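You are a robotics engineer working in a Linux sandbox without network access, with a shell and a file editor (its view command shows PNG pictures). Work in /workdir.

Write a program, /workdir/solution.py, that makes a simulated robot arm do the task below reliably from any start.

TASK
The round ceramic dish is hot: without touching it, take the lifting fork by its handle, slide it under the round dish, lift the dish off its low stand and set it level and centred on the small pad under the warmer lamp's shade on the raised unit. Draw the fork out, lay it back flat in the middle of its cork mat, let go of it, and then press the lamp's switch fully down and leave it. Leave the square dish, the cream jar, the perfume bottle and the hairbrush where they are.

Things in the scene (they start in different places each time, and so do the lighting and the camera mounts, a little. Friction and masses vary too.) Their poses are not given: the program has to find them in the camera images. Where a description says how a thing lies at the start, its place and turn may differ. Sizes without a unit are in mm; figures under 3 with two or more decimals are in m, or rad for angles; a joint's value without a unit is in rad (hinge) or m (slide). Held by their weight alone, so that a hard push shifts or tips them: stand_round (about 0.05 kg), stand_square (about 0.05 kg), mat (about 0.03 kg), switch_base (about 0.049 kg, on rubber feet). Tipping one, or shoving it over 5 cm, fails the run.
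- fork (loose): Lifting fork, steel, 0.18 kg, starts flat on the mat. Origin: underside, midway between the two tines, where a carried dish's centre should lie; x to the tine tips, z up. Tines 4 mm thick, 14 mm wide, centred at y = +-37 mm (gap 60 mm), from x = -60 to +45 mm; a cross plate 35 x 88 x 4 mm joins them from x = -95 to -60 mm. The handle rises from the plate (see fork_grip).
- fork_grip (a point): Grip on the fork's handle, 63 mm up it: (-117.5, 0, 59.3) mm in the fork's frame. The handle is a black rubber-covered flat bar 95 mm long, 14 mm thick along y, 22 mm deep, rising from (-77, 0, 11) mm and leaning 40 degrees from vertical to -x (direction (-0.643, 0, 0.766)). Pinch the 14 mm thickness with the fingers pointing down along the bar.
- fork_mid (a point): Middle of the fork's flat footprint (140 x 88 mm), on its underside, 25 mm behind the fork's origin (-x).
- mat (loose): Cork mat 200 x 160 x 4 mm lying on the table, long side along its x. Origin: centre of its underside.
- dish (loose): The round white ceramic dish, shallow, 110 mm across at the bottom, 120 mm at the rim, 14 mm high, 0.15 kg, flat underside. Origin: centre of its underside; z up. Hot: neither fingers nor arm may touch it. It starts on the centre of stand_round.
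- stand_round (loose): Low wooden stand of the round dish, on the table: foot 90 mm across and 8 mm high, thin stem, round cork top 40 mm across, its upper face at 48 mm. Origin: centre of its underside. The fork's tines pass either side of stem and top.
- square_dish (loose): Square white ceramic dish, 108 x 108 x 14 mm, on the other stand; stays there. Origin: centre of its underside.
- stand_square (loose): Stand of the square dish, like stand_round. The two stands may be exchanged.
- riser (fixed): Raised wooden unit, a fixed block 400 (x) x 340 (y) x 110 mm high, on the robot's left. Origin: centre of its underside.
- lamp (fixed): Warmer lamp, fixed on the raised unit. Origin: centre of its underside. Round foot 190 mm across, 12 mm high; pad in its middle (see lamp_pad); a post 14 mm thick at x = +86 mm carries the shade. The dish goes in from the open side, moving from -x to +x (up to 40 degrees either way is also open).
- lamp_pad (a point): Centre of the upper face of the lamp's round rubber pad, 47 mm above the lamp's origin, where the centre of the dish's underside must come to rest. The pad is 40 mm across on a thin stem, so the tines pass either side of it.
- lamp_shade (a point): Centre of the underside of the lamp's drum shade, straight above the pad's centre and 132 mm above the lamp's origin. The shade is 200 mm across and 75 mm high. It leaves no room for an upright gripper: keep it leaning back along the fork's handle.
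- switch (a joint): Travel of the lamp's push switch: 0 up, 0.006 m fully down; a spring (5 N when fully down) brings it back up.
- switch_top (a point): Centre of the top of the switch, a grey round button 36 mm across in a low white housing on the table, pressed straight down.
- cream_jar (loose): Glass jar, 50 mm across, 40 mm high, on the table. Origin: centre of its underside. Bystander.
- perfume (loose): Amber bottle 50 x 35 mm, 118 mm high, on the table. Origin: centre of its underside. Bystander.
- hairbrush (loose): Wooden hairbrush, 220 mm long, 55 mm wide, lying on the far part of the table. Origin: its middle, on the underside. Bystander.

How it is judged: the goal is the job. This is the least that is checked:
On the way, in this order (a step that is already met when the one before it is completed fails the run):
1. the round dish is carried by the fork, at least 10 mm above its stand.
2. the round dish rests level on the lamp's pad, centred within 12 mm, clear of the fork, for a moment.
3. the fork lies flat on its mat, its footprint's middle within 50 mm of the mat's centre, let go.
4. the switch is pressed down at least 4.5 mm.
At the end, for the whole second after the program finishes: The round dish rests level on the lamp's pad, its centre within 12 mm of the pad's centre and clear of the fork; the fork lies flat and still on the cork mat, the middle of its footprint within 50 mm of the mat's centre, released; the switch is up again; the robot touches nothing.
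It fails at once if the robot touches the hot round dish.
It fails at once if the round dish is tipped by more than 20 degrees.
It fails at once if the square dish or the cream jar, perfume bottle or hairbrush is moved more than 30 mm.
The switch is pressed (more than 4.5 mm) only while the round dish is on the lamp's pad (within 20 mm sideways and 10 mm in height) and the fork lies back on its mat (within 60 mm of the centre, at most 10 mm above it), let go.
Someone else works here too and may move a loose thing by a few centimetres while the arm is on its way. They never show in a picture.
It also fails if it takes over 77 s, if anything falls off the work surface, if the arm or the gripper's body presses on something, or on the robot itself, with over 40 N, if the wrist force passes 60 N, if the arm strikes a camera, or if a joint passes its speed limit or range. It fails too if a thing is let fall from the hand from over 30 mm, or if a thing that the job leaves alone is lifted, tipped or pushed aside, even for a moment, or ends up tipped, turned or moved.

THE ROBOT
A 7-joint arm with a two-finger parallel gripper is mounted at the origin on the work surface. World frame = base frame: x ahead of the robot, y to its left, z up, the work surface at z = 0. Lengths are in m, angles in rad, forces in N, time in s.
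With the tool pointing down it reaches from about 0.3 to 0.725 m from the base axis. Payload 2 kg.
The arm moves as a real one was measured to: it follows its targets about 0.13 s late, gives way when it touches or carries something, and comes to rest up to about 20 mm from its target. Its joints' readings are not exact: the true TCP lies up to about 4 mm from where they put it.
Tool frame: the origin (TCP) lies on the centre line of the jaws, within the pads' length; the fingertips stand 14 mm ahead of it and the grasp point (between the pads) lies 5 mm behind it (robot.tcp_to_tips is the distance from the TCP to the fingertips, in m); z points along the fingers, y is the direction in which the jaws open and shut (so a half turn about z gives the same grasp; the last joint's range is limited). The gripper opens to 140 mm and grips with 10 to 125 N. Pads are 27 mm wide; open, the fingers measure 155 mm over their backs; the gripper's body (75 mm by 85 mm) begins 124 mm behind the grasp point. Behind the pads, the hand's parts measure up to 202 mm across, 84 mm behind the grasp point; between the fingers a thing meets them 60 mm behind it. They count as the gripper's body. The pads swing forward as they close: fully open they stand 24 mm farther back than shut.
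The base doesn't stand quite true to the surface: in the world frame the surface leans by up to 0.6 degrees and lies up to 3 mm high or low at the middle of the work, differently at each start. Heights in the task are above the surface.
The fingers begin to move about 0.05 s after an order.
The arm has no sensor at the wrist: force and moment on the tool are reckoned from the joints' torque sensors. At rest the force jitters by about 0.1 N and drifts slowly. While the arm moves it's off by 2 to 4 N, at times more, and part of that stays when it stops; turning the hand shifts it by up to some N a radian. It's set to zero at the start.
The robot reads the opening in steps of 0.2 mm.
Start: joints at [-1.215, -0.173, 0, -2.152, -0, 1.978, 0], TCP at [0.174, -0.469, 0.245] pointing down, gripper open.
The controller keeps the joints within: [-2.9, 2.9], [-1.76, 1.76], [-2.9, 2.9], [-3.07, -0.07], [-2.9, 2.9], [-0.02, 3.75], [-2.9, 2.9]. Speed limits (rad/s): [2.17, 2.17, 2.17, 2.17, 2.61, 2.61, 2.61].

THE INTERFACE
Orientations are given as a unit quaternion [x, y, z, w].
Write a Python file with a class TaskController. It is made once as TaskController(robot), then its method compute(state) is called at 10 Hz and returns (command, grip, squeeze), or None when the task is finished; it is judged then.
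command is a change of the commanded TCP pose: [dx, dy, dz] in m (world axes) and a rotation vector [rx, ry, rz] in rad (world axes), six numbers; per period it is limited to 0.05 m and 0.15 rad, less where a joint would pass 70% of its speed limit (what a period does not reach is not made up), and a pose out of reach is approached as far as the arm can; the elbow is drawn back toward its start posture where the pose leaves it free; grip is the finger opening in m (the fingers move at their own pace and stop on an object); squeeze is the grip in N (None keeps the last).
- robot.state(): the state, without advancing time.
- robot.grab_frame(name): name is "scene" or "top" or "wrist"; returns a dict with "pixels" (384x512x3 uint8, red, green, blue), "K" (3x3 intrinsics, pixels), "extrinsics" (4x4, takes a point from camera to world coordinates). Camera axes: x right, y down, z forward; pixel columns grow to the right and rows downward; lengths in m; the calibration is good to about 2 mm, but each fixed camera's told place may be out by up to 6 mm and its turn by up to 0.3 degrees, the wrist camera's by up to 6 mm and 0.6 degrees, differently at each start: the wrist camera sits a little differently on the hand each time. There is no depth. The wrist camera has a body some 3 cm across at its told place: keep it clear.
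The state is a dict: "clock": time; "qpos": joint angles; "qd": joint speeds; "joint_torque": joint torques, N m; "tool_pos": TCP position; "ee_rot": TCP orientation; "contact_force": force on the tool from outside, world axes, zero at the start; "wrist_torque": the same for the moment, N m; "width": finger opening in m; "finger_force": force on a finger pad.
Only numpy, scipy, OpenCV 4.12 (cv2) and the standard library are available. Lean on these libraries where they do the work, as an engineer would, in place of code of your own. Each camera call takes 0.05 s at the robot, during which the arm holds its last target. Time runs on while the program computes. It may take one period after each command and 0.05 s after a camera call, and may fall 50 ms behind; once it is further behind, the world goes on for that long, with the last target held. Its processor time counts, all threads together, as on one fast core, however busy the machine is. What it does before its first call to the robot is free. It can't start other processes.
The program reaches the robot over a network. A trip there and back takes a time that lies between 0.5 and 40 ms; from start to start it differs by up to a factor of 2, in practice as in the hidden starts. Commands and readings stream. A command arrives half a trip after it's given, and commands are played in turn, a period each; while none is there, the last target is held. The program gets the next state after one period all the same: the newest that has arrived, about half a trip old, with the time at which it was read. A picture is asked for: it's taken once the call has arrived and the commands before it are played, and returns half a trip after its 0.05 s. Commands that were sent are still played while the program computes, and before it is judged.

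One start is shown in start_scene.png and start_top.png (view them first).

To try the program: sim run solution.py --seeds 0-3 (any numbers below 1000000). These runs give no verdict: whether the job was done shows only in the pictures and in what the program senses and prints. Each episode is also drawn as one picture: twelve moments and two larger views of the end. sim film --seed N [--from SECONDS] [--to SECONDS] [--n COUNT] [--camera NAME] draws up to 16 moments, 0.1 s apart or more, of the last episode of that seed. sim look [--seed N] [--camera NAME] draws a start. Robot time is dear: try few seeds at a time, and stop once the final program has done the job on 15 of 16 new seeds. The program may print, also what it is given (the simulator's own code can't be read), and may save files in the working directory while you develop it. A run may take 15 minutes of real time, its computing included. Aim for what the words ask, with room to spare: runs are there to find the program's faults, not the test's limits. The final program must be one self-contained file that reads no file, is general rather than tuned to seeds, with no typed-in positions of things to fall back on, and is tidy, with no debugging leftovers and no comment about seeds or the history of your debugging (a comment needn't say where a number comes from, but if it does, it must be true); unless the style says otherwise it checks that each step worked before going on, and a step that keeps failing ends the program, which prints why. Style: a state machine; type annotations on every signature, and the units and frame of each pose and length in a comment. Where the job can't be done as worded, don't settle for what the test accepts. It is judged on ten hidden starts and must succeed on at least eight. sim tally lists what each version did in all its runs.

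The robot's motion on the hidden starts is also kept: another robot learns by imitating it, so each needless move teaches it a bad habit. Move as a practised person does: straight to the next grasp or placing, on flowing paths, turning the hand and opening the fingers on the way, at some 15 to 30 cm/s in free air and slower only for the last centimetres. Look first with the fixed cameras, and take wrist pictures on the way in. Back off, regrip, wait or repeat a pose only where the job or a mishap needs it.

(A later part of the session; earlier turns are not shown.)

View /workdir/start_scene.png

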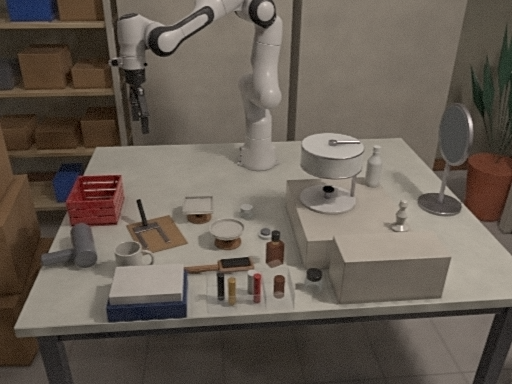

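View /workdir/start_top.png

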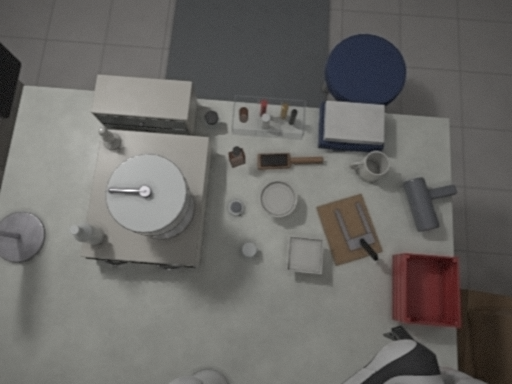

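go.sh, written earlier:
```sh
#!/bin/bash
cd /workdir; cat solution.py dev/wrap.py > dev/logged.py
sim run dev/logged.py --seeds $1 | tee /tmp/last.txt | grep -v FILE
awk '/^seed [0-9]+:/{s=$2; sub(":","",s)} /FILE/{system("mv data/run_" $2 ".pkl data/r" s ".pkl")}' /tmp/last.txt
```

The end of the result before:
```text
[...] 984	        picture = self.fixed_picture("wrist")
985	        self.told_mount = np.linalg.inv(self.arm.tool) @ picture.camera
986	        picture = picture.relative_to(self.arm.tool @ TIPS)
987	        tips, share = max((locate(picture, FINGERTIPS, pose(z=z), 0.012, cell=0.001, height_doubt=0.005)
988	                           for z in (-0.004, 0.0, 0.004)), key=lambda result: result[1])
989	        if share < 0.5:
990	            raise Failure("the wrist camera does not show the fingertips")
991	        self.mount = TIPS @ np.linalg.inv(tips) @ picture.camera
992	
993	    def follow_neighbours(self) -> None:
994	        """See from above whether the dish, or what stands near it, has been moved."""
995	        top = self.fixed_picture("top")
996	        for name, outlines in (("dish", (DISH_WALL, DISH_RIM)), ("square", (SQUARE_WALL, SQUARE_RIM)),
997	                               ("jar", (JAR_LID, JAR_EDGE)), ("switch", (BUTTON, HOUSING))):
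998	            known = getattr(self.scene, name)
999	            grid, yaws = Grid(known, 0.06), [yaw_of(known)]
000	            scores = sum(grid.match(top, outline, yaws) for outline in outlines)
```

```bash
cd /workdir && sed -n 1,540p solution.py
```

```bash
cd /workdir && sed -n '541,$p' solution.py
```

```bash
cd /workdir && cat dev/wrap.py dev/go.sh dev/rep.py; sim tally
```

```text
"""Carry a hot dish to the warmer lamp on a lifting fork, lay the fork back and press the switch.

The fixed cameras find everything first; wrist pictures taken on the way in correct each approach.

Lengths are in m, angles in rad, forces in N and times in s.  A pose is a 4x4 matrix that takes
points from a thing's own frame to the world (robot base) frame, unless its comment names another.
"""
from __future__ import annotations

from collections import Counter
from collections.abc import Callable, Generator, Sequence
from dataclasses import dataclass
from enum import Enum, auto
from functools import cached_property
from typing import Any, NamedTuple

import cv2
import numpy as np
from scipy.interpolate import make_interp_spline
from scipy.ndimage import correlate1d, uniform_filter1d
from scipy.optimize import least_squares
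from scipy.spatial.transform import Rotation

cv2.setNumThreads(1)

Array = np.ndarray

# ------------------------------------------------------------------------------------------------
# Poses
# ------------------------------------------------------------------------------------------------


def pose(x: float = 0.0, y: float = 0.0, z: float = 0.0, yaw: float = 0.0) -> Array:
    """A level pose: shift (m) and turn about z (rad), in the frame it is applied in."""
    c, s = np.cos(yaw), np.sin(yaw)
    return np.array([[c, -s, 0, x], [s, c, 0, y], [0, 0, 1, z], [0, 0, 0, 1.0]])


def yaw_of(frame: Array) -> float:
    """Heading of a pose's x axis (rad, world)."""
    return float(np.arctan2(frame[1, 0], frame[0, 0]))


def wrap(angle: Array | float) -> Array | float:
    """The same angle within -pi..pi (rad)."""
    return (angle + np.pi) % (2 * np.pi) - np.pi


def transform(frame: Array, points: Array) -> Array:
    """Points (m) taken from a pose's own frame to its parent frame."""
    return points @ frame[:3, :3].T + frame[:3, 3]


def difference(to: Array, origin: Array) -> Array:
    """Shift (m) and rotation vector (rad), in world axes, that lead from one pose to another."""
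    turn = Rotation.from_matrix(to[:3, :3] @ origin[:3, :3].T).as_rotvec()
    return np.r_[to[:3, 3] - origin[:3, 3], turn]


def displaced(origin: Array, change: Array) -> Array:
    """A pose after a shift (m) and a rotation vector (rad), both in world axes."""
    result = origin.copy()
    result[:3, 3] += change[:3]
    result[:3, :3] = Rotation.from_rotvec(change[3:]).as_matrix() @ origin[:3, :3]
    return result


LEVER = np.array([1, 1, 1, 0.2, 0.2, 0.2])      # m per m and m per rad, to weigh turns against shifts


def size(change: Array) -> float:
    """How large a shift (m) and rotation vector (rad) are together (m)."""
    return float(np.linalg.norm(change * LEVER))


def apart(a: Array, b: Array) -> float:
    """Horizontal distance between two poses (m)."""
    return float(np.linalg.norm(a[:2, 3] - b[:2, 3]))


# ------------------------------------------------------------------------------------------------
# Vision: find a thing's outline on a level plane, then fit its edges in the picture
# ------------------------------------------------------------------------------------------------


class Picture:
    """One camera frame; `camera` is the camera's pose (m, world)."""

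    def __init__(self, pixels: Array, intrinsics: Array, camera: Array) -> None:
        self.rgb = pixels.astype(np.float32)
        self.intrinsics = intrinsics
        self.camera = camera
        self.projection = intrinsics @ np.linalg.inv(camera)[:3]

    @cached_property
    def light(self) -> Array:
        """Log brightness, in which an edge is as strong in shadow as in full light."""
        return np.log(self.rgb @ np.ones(3, np.float32) + 30)

    @cached_property
    def colour(self) -> Array:
        """Saturation: about 0 on grey and white, 0.15 or more on wood and red."""
        red, green, blue = cv2.split(self.rgb)
        return np.abs(red - blue) / (red + green + blue + 30)

    @cached_property
    def brown(self) -> Array:
        """About 0.3 on cork and wood, 0 on grey, white and red."""
        red, green, blue = cv2.split(self.rgb)
        return np.clip(4 * np.minimum(red - green, green - blue) / (red + green + blue + 30), 0, 0.3)

    def relative_to(self, frame: Array) -> Picture:
        """The same picture with `frame` (m, world) standing in for the world frame."""
        return Picture(self.rgb, self.intrinsics, np.linalg.inv(frame) @ self.camera)

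    def project(self, points: Array) -> Array:
        """Pixel column and row of points (m, world)."""
        rays = points @ self.projection[:, :3].T + self.projection[:, 3]
        return rays[:, :2] / np.maximum(rays[:, 2:], 1e-3)

    def plan_view(self, channel: str, corner: Array, cells: Array, cell: float) -> Array:
        """A channel redrawn on a level grid of `cell` (m) from `corner` (m, world); NaN if unseen."""
        grid = np.array([[cell, 0, corner[0]], [0, cell, corner[1]], [0, 0, corner[2]], [0, 0, 1]])
        return cv2.warpPerspective(getattr(self, channel), self.projection @ grid, tuple(cells),
                                   flags=cv2.WARP_INVERSE_MAP | cv2.INTER_LINEAR, borderValue=np.nan)


class Edge(Enum):
    """How a channel changes across an outline, going outward."""
    RISING = auto()
    FALLING = auto()
    EITHER = auto()
    RIDGE = auto()
    VALLEY = auto()


@dataclass(frozen=True)
class Outline:
    """The outline of an upright prism, in its thing's frame (m)."""
    sides: Array            # x, y of each side's two ends, counter-clockwise
    bottom: float
    top: float
    channel: str            # the Picture channel that shows it
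    edge: Edge

    @cached_property
    def samples(self) -> tuple[Array, Array]:
        """Points (m) on the top edge about 2 mm apart, and their outward normals."""
        points, normals = [], []
        for a, b in self.sides:
            length = np.linalg.norm(b - a)
            count = max(1, round(length / 0.002))
            points += [[*(a + (b - a) * (i + 0.5) / count), self.top] for i in range(count)]
            normals += [[(b - a)[1] / length, (a - b)[0] / length, 0.0]] * count
        return np.array(points), np.array(normals)

    def silhouette(self, eye: Array) -> tuple[Array, Array]:
        """The samples seen from `eye` (m, thing's frame): sides that face it end at the bottom."""
        points, normals = self.samples
        facing = np.sum((eye - points) * normals, axis=1) > 0
        return np.c_[points[:, :2], np.where(facing, self.bottom, self.top)], normals


def polygon(corners: Array) -> Array:
    """The sides that join corners (m) into a ring."""
    return np.stack([corners, np.roll(corners, -1, axis=0)], axis=1)


def circle(radius: float) -> Array:
    """Sides of a circle about the origin (m)."""
    angles = np.linspace(0, 2 * np.pi, 72, endpoint=False)
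    return polygon(radius * np.c_[np.cos(angles), np.sin(angles)])


def rectangle(length: float, width: float) -> Array:
    """Sides of a rectangle about the origin (m)."""
    return polygon(np.array([[1, 1], [-1, 1], [-1, -1], [1, -1]]) * [length / 2, width / 2])


FAINT_SLOPE = 0.012     # change of a channel per grid cell at which an edge counts half
FAINT_EDGE = 0.02       # filter response below which no edge is taken as seen
EDGE_NOISE = 0.1        # pixels by which an outline's edges are off on the whole
EDGE_SWELL = 0.5        # pixels by which glare and blur make an outline look larger or smaller


class Grid:
    """Level places at which a thing's origin is sought: +-`half` (m) in x and y about a pose."""

    def __init__(self, centre: Array, half: float | tuple[float, float], cell: float = 0.003) -> None:
        steps = np.rint(np.broadcast_to(half, 2) / cell).astype(int)
        self.cell = cell                                            # m
        self.counts = 2 * steps + 1
        self.corner = centre[:3, 3] - np.r_[steps, 0] * cell        # m, world
        self.x, self.y = np.meshgrid(*(self.corner[i] + cell * np.arange(self.counts[i]) for i in (0, 1)))

    def distance(self, place: Array) -> Array:
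        """Horizontal distance of each cell from a pose (m)."""
        return np.hypot(self.x - place[0, 3], self.y - place[1, 3])

    def match(self, picture: Picture, outline: Outline, yaws: Sequence[float] = (0.0,)) -> Array:
        """How well the picture's edges follow the outline (-1..1), for each yaw and cell."""
        points, normals = outline.samples
        pad = int(np.linalg.norm(points[:, :2], axis=1).max() / self.cell) + 2
        corner = self.corner + [-pad * self.cell, -pad * self.cell, outline.top]
        view = picture.plan_view(outline.channel, corner, self.counts + 2 * pad, self.cell)
        view = cv2.GaussianBlur(view, (5, 5), 0.7)
        # Directions are written as complex numbers; squaring one drops its sign.
        if outline.edge in (Edge.RIDGE, Edge.VALLEY):
            xx, yy, xy = (cv2.Sobel(view, -1, *order) for order in ((2, 0), (0, 2), (1, 1)))
            field, power = (xx - yy + 2j * xy) / 4, 2
        else:
            field, power = (cv2.Sobel(view, -1, 1, 0) + 1j * cv2.Sobel(view, -1, 0, 1)) / 8, 1
        field = np.nan_to_num(field)
        field /= np.hypot(np.abs(field), FAINT_SLOPE)
        if outline.edge is Edge.EITHER:
            field, power = field ** 2, 2
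        field = np.dstack([field.real, field.imag]).astype(np.float32)
        sign = -1 if outline.edge in (Edge.FALLING, Edge.RIDGE) else 1
        scores = []
        for yaw in yaws:
            cells = np.rint(transform(pose(yaw=yaw), points) / self.cell).astype(int) + pad
            ways = sign * (normals @ [1, 1j, 0] * np.exp(1j * yaw)) ** power / len(points)
            template = np.zeros((2 * pad + 1, 2 * pad + 1, 2), np.float32)
            np.add.at(template, (cells[:, 1], cells[:, 0]), np.c_[ways.real, ways.imag])
            scores.append(cv2.matchTemplate(field, template, cv2.TM_CCORR))
        return np.array(scores)

    def match_loosely(self, picture: Picture, outline: Outline, yaws: Sequence[float] = (0.0,)) -> Array:
        """The match of a second, slanting camera, which is least sure along its line of sight."""
        slack = 0.009 + 0.018 * np.abs(picture.camera[:2, 2])       # m, along world x and y
        window = np.ones(2 * np.rint(slack[::-1] / self.cell).astype(int) + 1)
        return np.array([cv2.dilate(layer, window) for layer in self.match(picture, outline, yaws)])

    def clutter(self, picture: Picture, height: float) -> Array:
        """How far the surroundings of each cell, at `height` (m), are from plain grey or white."""
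        light, colour, brown = (
            np.nan_to_num(picture.plan_view(channel, self.corner + [0, 0, height], self.counts, self.cell))
            for channel in ("light", "colour", "brown"))
        dark = np.maximum(np.median(light) - 0.8 - light, 0)
        size = round(0.06 / self.cell) | 1
        return cv2.blur(10 * np.maximum(colour - 0.04, 0) + 10 * brown + 2 * dark, (size, size))

    def best(self, scores: Array, yaws: Sequence[float] = (0.0,)) -> tuple[Array, float]:
        """The pose (m, world) with the highest score, and that score."""
        turn, row, column = np.unravel_index(np.argmax(scores), scores.shape)
        place = pose(self.x[row, column], self.y[row, column], self.corner[2], yaws[turn])
        return place, float(scores[turn, row, column])


def trace(picture: Picture, outline: Outline, frame: Array, swell: float, reach: float) -> tuple[Array, ...]:
    """Look up to `reach` pixels across an outline at `frame` (m, world) for its true edge.

    The outline is taken to look `swell` pixels larger all round than it is.
    Returns the points in view (m, thing's frame), their outward directions in the picture, the
    pixel at which the edge lies beside each, and whether one was seen.
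    """
    points, normals = outline.silhouette(transform(np.linalg.inv(frame), picture.camera[:3, 3]))
    pixels = picture.project(transform(frame, points))
    along = picture.project(transform(frame, points + 1e-3 * np.cross([0, 0, 1], normals))) - pixels
    outward = np.c_[-along[:, 1], along[:, 0]] / (np.linalg.norm(along, axis=1)[:, None] + 1e-9)
    inside = np.all((pixels > 4) & (pixels < np.array(picture.rgb.shape[1::-1]) - 5), axis=1)
    points, pixels, outward = points[inside], (pixels + swell * outward)[inside], outward[inside]
    if not inside.any():
        return points, outward, pixels, inside[inside]
    offsets = np.arange(-reach - 3, reach + 3.1, 0.25)
    where = (pixels[:, None] + offsets[:, None] * outward[:, None]).astype(np.float32)
    profile = cv2.remap(getattr(picture, outline.channel), where, None, cv2.INTER_LINEAR,
                        borderMode=cv2.BORDER_REPLICATE)
    u = np.arange(-12, 13) * 0.25 / 0.8
    kernel = (1 - u * u if outline.edge in (Edge.RIDGE, Edge.VALLEY) else u) * np.exp(-u * u / 2)
    response = correlate1d(profile, 2 * (kernel - kernel.mean()) / np.abs(kernel).sum(), axis=1)
    if outline.edge in (Edge.FALLING, Edge.VALLEY):
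        response = -response
    elif outline.edge is Edge.EITHER:
        response = np.abs(response)
    peaks = (response >= np.roll(response, 1, axis=1)) & (response > np.roll(response, -1, axis=1))
    merit = np.where(peaks & (np.abs(offsets) <= reach) & (response > FAINT_EDGE), response, 0)
    merit = np.sqrt(merit) * np.exp(-(offsets / reach) ** 2)
    found = pixels + offsets[merit.argmax(axis=1), None] * outward
    return points, outward, found, merit.max(axis=1) > 0


def fit(picture: Picture, outline: Outline, guess: Array, height_doubt: float) -> tuple[Array, float]:
    """Refine a level pose (m, world) whose height is known to about `height_doubt` (m).

    Also returns the share of the outline in view that lies on edges in the picture.
    """
    doubt = np.array([0.02, 0.02, height_doubt, 0.1, EDGE_SWELL])   # x, y, z (m), yaw (rad), swell (pixels)
    change = np.zeros(5)
    for reach in (4.0, 2.5, 1.5):
        points, outward, found, seen = trace(picture, outline, guess @ pose(*change[:4]), change[4], reach)
        if seen.sum() < 20:
            return guess, 0.0
        weights = seen / (EDGE_NOISE * np.sqrt(seen.sum()))

        def misses(trial: Array) -> Array:
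            pixels = picture.project(transform(guess @ pose(*trial[:4]), points))
            return np.sum((pixels - found) * outward, axis=1) + trial[4]

        def residuals(trial: Array) -> Array:
            miss = misses(trial)
            return np.r_[weights * miss / np.hypot(1, miss / (0.5 * reach)), trial / doubt]

        change = least_squares(residuals, change, x_scale=doubt, method="lm", xtol=1e-3, ftol=1e-3).x
    return guess @ pose(*change[:4]), float(np.mean(seen & (np.abs(misses(change)) < 0.8)))


def locate(picture: Picture, outline: Outline, guess: Array, half: float, turn: float = 0.0,
           cell: float = 0.002, height_doubt: float = 0.002) -> tuple[Array, float]:
    """Search +-`half` (m) and +-`turn` (rad) about a level pose (m, world), then `fit`."""
    passes = [(half, cell, turn, 9), (2 * cell, cell / 2, turn / 4, 7)] if turn else [(half, cell, 0.0, 1)]
    for span, step, swing, count in passes:
        grid, yaws = Grid(guess, span, step), yaw_of(guess) + np.linspace(-swing, swing, count)
        guess, _ = grid.best(grid.match(picture, outline, yaws), yaws)
    return fit(picture, outline, guess, height_doubt)


# ------------------------------------------------------------------------------------------------
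# The things (m, each in its own frame; heights from its origin)
# ------------------------------------------------------------------------------------------------

MAT_TOP = 0.004
TINE_TOP = 0.004
STAND_TOP = 0.048
PAD_TOP = 0.047
RISER_TOP = 0.110
BUTTON_TOP = 0.022      # estimated by touch
FORK_MID_X = -0.025

MAT = Outline(rectangle(0.199, 0.159), 0.0, MAT_TOP, "brown", Edge.FALLING)
FORK = Outline(polygon(np.array([[45, 44], [-95, 44], [-95, -44], [45, -44], [45, -30], [-60, -30],
                                 [-60, 30], [45, 30]]) / 1000), 0.0, TINE_TOP, "brown", Edge.RISING)
DISH_RIM = Outline(circle(0.0575), 0.014, 0.014, "light", Edge.RIDGE)
DISH_WALL = Outline(circle(0.0515), 0.010, 0.010, "light", Edge.VALLEY)
SHADED_DISH = Outline(circle(0.057), 0.014, 0.014, "light", Edge.RISING)
SQUARE_RIM = Outline(rectangle(0.106, 0.106), 0.014, 0.014, "light", Edge.EITHER)
SQUARE_WALL = Outline(rectangle(0.093, 0.093), 0.010, 0.010, "light", Edge.VALLEY)
# A stand's foot, in the frame of the dish on it.
STAND_FOOT = Outline(circle(0.045), -STAND_TOP, 0.004 - STAND_TOP, "brown", Edge.FALLING)
JAR_LID = Outline(circle(0.023), 0.040, 0.040, "light", Edge.FALLING)
JAR_EDGE = Outline(circle(0.027), 0.040, 0.040, "light", Edge.VALLEY)
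BUTTON = Outline(circle(0.0175), 0.013, BUTTON_TOP, "light", Edge.RISING)
HOUSING = Outline(circle(0.023), 0.013, 0.013, "light", Edge.RIDGE)
LAMP_PAD = Outline(circle(0.020), PAD_TOP - 0.003, PAD_TOP, "light", Edge.RISING)
SHADE_TOP = Outline(circle(0.099), 0.207, 0.207, "light", Edge.FALLING)
SHADE_BAND = Outline(circle(0.102), 0.207, 0.207, "light", Edge.VALLEY)
# The edges of the wide open fingertips that face the wrist camera.  Their frame, TIPS (m, tool
# frame), has z pointing back along the fingers and lies where pictures show them on average.
FINGERTIPS = Outline(np.array([[[-13.5, 77], [-13.5, 70]], [[-13.5, 70], [13.5, 70]],
                               [[13.5, -70], [-13.5, -70]], [[-13.5, -70], [-13.5, -77]]]) / 1000,
                     0.0, 0.0, "light", Edge.RISING)
FLIP = np.diag([1.0, -1.0, -1.0, 1.0])      # half a turn about x
TIPS = pose(x=0.0016, z=-0.0137) @ FLIP

REACH = 0.78            # m from the base axis, beyond which nothing is sought


class Failure(Exception):
    """The job cannot go on; the message says why."""


@dataclass
class Scene:
    """Where things are (m, world)."""
    mat: Array
    fork: Array
    dish: Array
    square: Array
    jar: Array
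    switch: Array       # on the table, under the button
    lamp: Array
    pad_from_front: Array   # the bare pad's top where the front camera, with its own error, puts it

    def bystanders(self) -> Array:
        """Points (m, world) round the things that stand about as high as the fork slides."""
        return np.vstack([transform(self.square, SQUARE_RIM.samples[0]),
                          transform(self.jar, JAR_EDGE.samples[0]),
                          transform(self.switch, BUTTON.samples[0])])


def survey(top: Picture, front: Picture) -> Scene:
    """Find everything in the pictures of the two fixed cameras."""
    def area(height: float, cell: float = 0.003) -> Grid:
        return Grid(pose(x=REACH / 2, z=height), (REACH / 2, REACH * 0.85), cell)

    def pick(name: str, grid: Grid, scores: Array, least: float, yaws: Sequence[float] = (0.0,),
             taken: Sequence[tuple[Array, float]] = ()) -> Array:
        free = grid.distance(pose()) < REACH
        for place, radius in taken:
            free &= grid.distance(place) > radius
        place, score = grid.best(scores * free, yaws)
        if score < least:
            raise Failure(f"the fixed cameras do not show the {name}")
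        return place

    grid = area(RISER_TOP, 0.004)
    lamp = pick("lamp", grid, grid.match(top, SHADE_BAND) + 0.5 * grid.match(top, SHADE_TOP)
                + 0.5 * grid.match_loosely(front, LAMP_PAD), 0.8)
    seen, share = locate(front, LAMP_PAD, lamp, 0.04, height_doubt=0.0001)
    if share < 0.4:
        raise Failure("the front camera does not show the lamp's pad")
    lamp = lamp @ pose(yaw=post_direction(top, lamp))

    grid, yaws = area(0.0, 0.006), np.radians(np.arange(-90, 90, 6))
    mat = pick("mat", grid, grid.match(top, MAT, yaws), 0.5, yaws)
    grid, yaws = Grid(mat @ pose(z=MAT_TOP), 0.09), np.radians(np.arange(-180, 180, 6))
    fork = pick("fork", grid, grid.match(top, FORK, yaws), 0.5, yaws)

    grid, yaws = area(STAND_TOP), np.radians(np.arange(0, 90, 9))
    on_stand = 0.5 * grid.match_loosely(front, STAND_FOOT) - grid.clutter(top, DISH_RIM.top)
    taken = [(lamp, 0.18), (mat, 0.09)]
    dish = pick("round dish", grid, grid.match(top, DISH_WALL) + 0.5 * grid.match(top, DISH_RIM)
                + on_stand, 0.8, taken=taken)
    square = pick("square dish", grid, grid.match(top, SQUARE_RIM, yaws) + on_stand
                  + 0.5 * grid.match(top, SQUARE_WALL, yaws)
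                  + 0.5 * grid.match_loosely(front, SQUARE_RIM, yaws), 0.5, yaws, [*taken, (dish, 0.10)])

    grid = area(0.0)
    clutter = grid.clutter(top, 0.03)
    taken = [(lamp, 0.16), (mat, 0.09), (dish, 0.06), (square, 0.06)]
    switch = pick("switch", grid, grid.match(top, BUTTON) + 0.5 * grid.match(top, HOUSING)
                  + 0.3 * grid.match_loosely(front, BUTTON) - clutter, 0.9, taken=taken)
    jar = pick("cream jar", grid, grid.match(top, JAR_LID) + grid.match(top, JAR_EDGE) - clutter, 0.5,
               taken=[*taken, (switch, 0.045)])
    return Scene(mat, fork, dish, square, jar, switch, lamp, seen @ pose(z=PAD_TOP))


def post_direction(top: Picture, lamp: Array) -> float:
    """Heading (rad, world) of the lamp's x axis: the bar on its shade leads to the post."""
    yaws = np.radians(np.arange(-180, 180, 3))
    bar = np.array([[radius, 0, SHADE_TOP.top + 0.015] for radius in np.linspace(0.03, 0.075, 12)])
    pixels = np.array([top.project(transform(lamp @ pose(yaw=yaw), bar)) for yaw in yaws])
    light = cv2.remap(top.light, pixels.astype(np.float32), None, cv2.INTER_LINEAR)
    contrast = np.abs(light - np.roll(light, 2, axis=0)).mean(axis=1)
    return float(yaws[np.argmax(uniform_filter1d(contrast, 7, mode="wrap")) - 1])


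# ------------------------------------------------------------------------------------------------
# Motion: smooth paths, and a servo that keeps the soft arm on them
# ------------------------------------------------------------------------------------------------

PERIOD = 0.1            # s
PICTURE_HOLD = 0.07     # s for which a camera call holds the commands up
TURN_RATE = 1.0         # rad/s
# The arm's links as modified Denavit-Hartenberg rows: a (m), d (m), alpha (rad).
LINKS = ((0, 0.333, 0), (0, 0, -np.pi / 2), (0, 0.316, np.pi / 2), (0.0825, 0, np.pi / 2),
         (-0.0825, 0.384, -np.pi / 2), (0, 0, np.pi / 2), (0.088, 0, np.pi / 2))
WRIST_TO_TCP = 0.340    # m, along the tool's z
WRIST_TO_FLANGE = 0.107  # m, likewise
# The arm is drawn to its target as by springs and dampers at each joint and at the flange.
# This model of it agrees with logged motion to about 3 mm.
JOINT_SPRING = np.diag([40.0, 30, 50, 25, 35, 25, 10])              # N m/rad
JOINT_DAMPER = np.diag([5.5, 8.2, 6.9, 6.9, 4.1, 2.7, 1.4])         # N m s/rad
JOINT_FRICTION = np.array([1.0, 1.6, 1.0, 1.15, 1.1, 0.6, 0.45])    # N m
JOINT_INERTIA = 0.14                                                # kg m^2
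FLANGE_SPRING = np.diag([560.0] * 3 + [26.0] * 3)                   # N/m, N m/rad
FLANGE_DAMPER = np.diag([62.0] * 3 + [4.0] * 3)                     # N s/m, N m s/rad
ELBOW_MASS, FOREARM_MASS, FLANGE_MASS = 13.0, 4.5, 2.6              # kg


class Waypoint(NamedTuple):
    pose: Array             # of the tool (m, world)
    speed: float            # m/s on the way to it
    rounding: float = 0.0   # m before and after it over which its corner is cut


def timed_path(start: Array, route: Sequence[Waypoint]) -> Array:
    """One row per period from rest to rest: the tool's `difference` from the route's last pose."""
    knots = [difference(frame, route[-1].pose) for frame in (start, *(w.pose for w in route))]
    points, speeds = [knots[0]], []
    for before, corner, after, way, onward in zip(knots, knots[1:], knots[2:], route, route[1:]):
        entry, leave = (corner + (end - corner) * min(0.5, way.rounding / (np.linalg.norm((end - corner)[:3]) + 1e-9))
                        for end in (before, after))
        for t in np.linspace(0, 1, 9):
            points.append((1 - t) ** 2 * entry + 2 * t * (1 - t) * corner + t ** 2 * leave)
            speeds.append((1 - t) * way.speed + t * onward.speed)
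    steps = np.diff([*points, knots[-1]], axis=0)
    spans = np.maximum(np.linalg.norm(steps[:, :3], axis=1) / [*speeds, route[-1].speed],
                       np.linalg.norm(steps[:, 3:], axis=1) / TURN_RATE)
    times = np.r_[0, np.cumsum(spans + 1e-6)]
    ticks = np.linspace(0, times[-1], int(np.ceil(times[-1] / PERIOD)) + 1)
    path = make_interp_spline(times, [*points, knots[-1]], k=1)(ticks)
    return correlate1d(np.pad(path, ((2, 2), (0, 0)), "edge"), np.array([1, 2, 2, 2, 1]) / 8, axis=0, mode="nearest")


def joint_frames(joints: Array) -> Array:
    """The pose of each joint (m, world; z is its axis) at these angles (rad)."""
    frames = [np.eye(4)]
    for (a, d, alpha), angle in zip(LINKS, joints):
        link = displaced(np.eye(4), np.array([a, 0, 0, alpha, 0, 0]))
        frames.append(frames[-1] @ link @ pose(z=d, yaw=angle))
    return np.array(frames[1:])


def jacobian(frames: Array, place: Array) -> Array:
    """Shift (m) and turn (rad) in world axes, per rad of each joint, of a pose that these carry."""
    axes = frames[:, :3, 2]
    columns = np.c_[np.cross(axes, place[:3, 3] - frames[:, :3, 3]), axes].T
    return np.pad(columns, ((0, 0), (0, len(LINKS) - len(frames))))


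class Arm:
    """Turns a reference pose into commands that lead it by as much as the arm will trail."""

    def __init__(self, state: dict[str, Any]) -> None:
        self.sense(state)
        self.reference = self.tool.copy()       # where the tool is to go next (m, world)
        self.span = PERIOD                      # s that it has to get there
        self.last_span = PERIOD
        self.errors = [np.zeros(6)] * 2         # the last two tracking errors (m, rad, world)
        self.recent = [self.tool.copy()] * 2    # the two references before it, oldest first
        self.target = self.tool.copy()          # the pose commanded so far (m, world)
        self.trim = np.zeros(6)                 # summed error, added to commands (m, rad, world)
        self.touching = False                   # while True, errors are not summed

    def sense(self, state: dict[str, Any]) -> None:
        self.state = state
        self.tool = np.eye(4)                   # as the joints tell it (m, world)
        self.tool[:3, :3] = Rotation.from_quat(state["ee_rot"]).as_matrix()
        self.tool[:3, 3] = state["tool_pos"]

    def error(self) -> float:
        """Distance of the tool from its reference (m)."""
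        return float(np.linalg.norm(self.reference[:3, 3] - self.tool[:3, 3]))

    def command(self) -> Array:
        """The change of the commanded pose for this period (m, rad, world axes)."""
        last, due = self.recent
        before = difference(due, last) / self.last_span
        after = difference(self.reference, due) / self.span
        lead = self.lead((before + after) / 2, (after - before) * 2 / (self.span + self.last_span))
        change = difference(displaced(due, lead + self.feedback(last, before)), self.target)
        change /= max(1.0, np.linalg.norm(change[:3]) / 0.05, np.linalg.norm(change[3:]) / 0.15)
        self.recent, self.target = [due, self.reference.copy()], displaced(self.target, change)
        self.last_span, self.span = self.span, PERIOD
        return change

    def feedback(self, expected: Array, velocity: Array) -> Array:
        """PID correction (m, rad, world) toward the pose (m, world) the tool should have reached."""
        if not self.touching:
```

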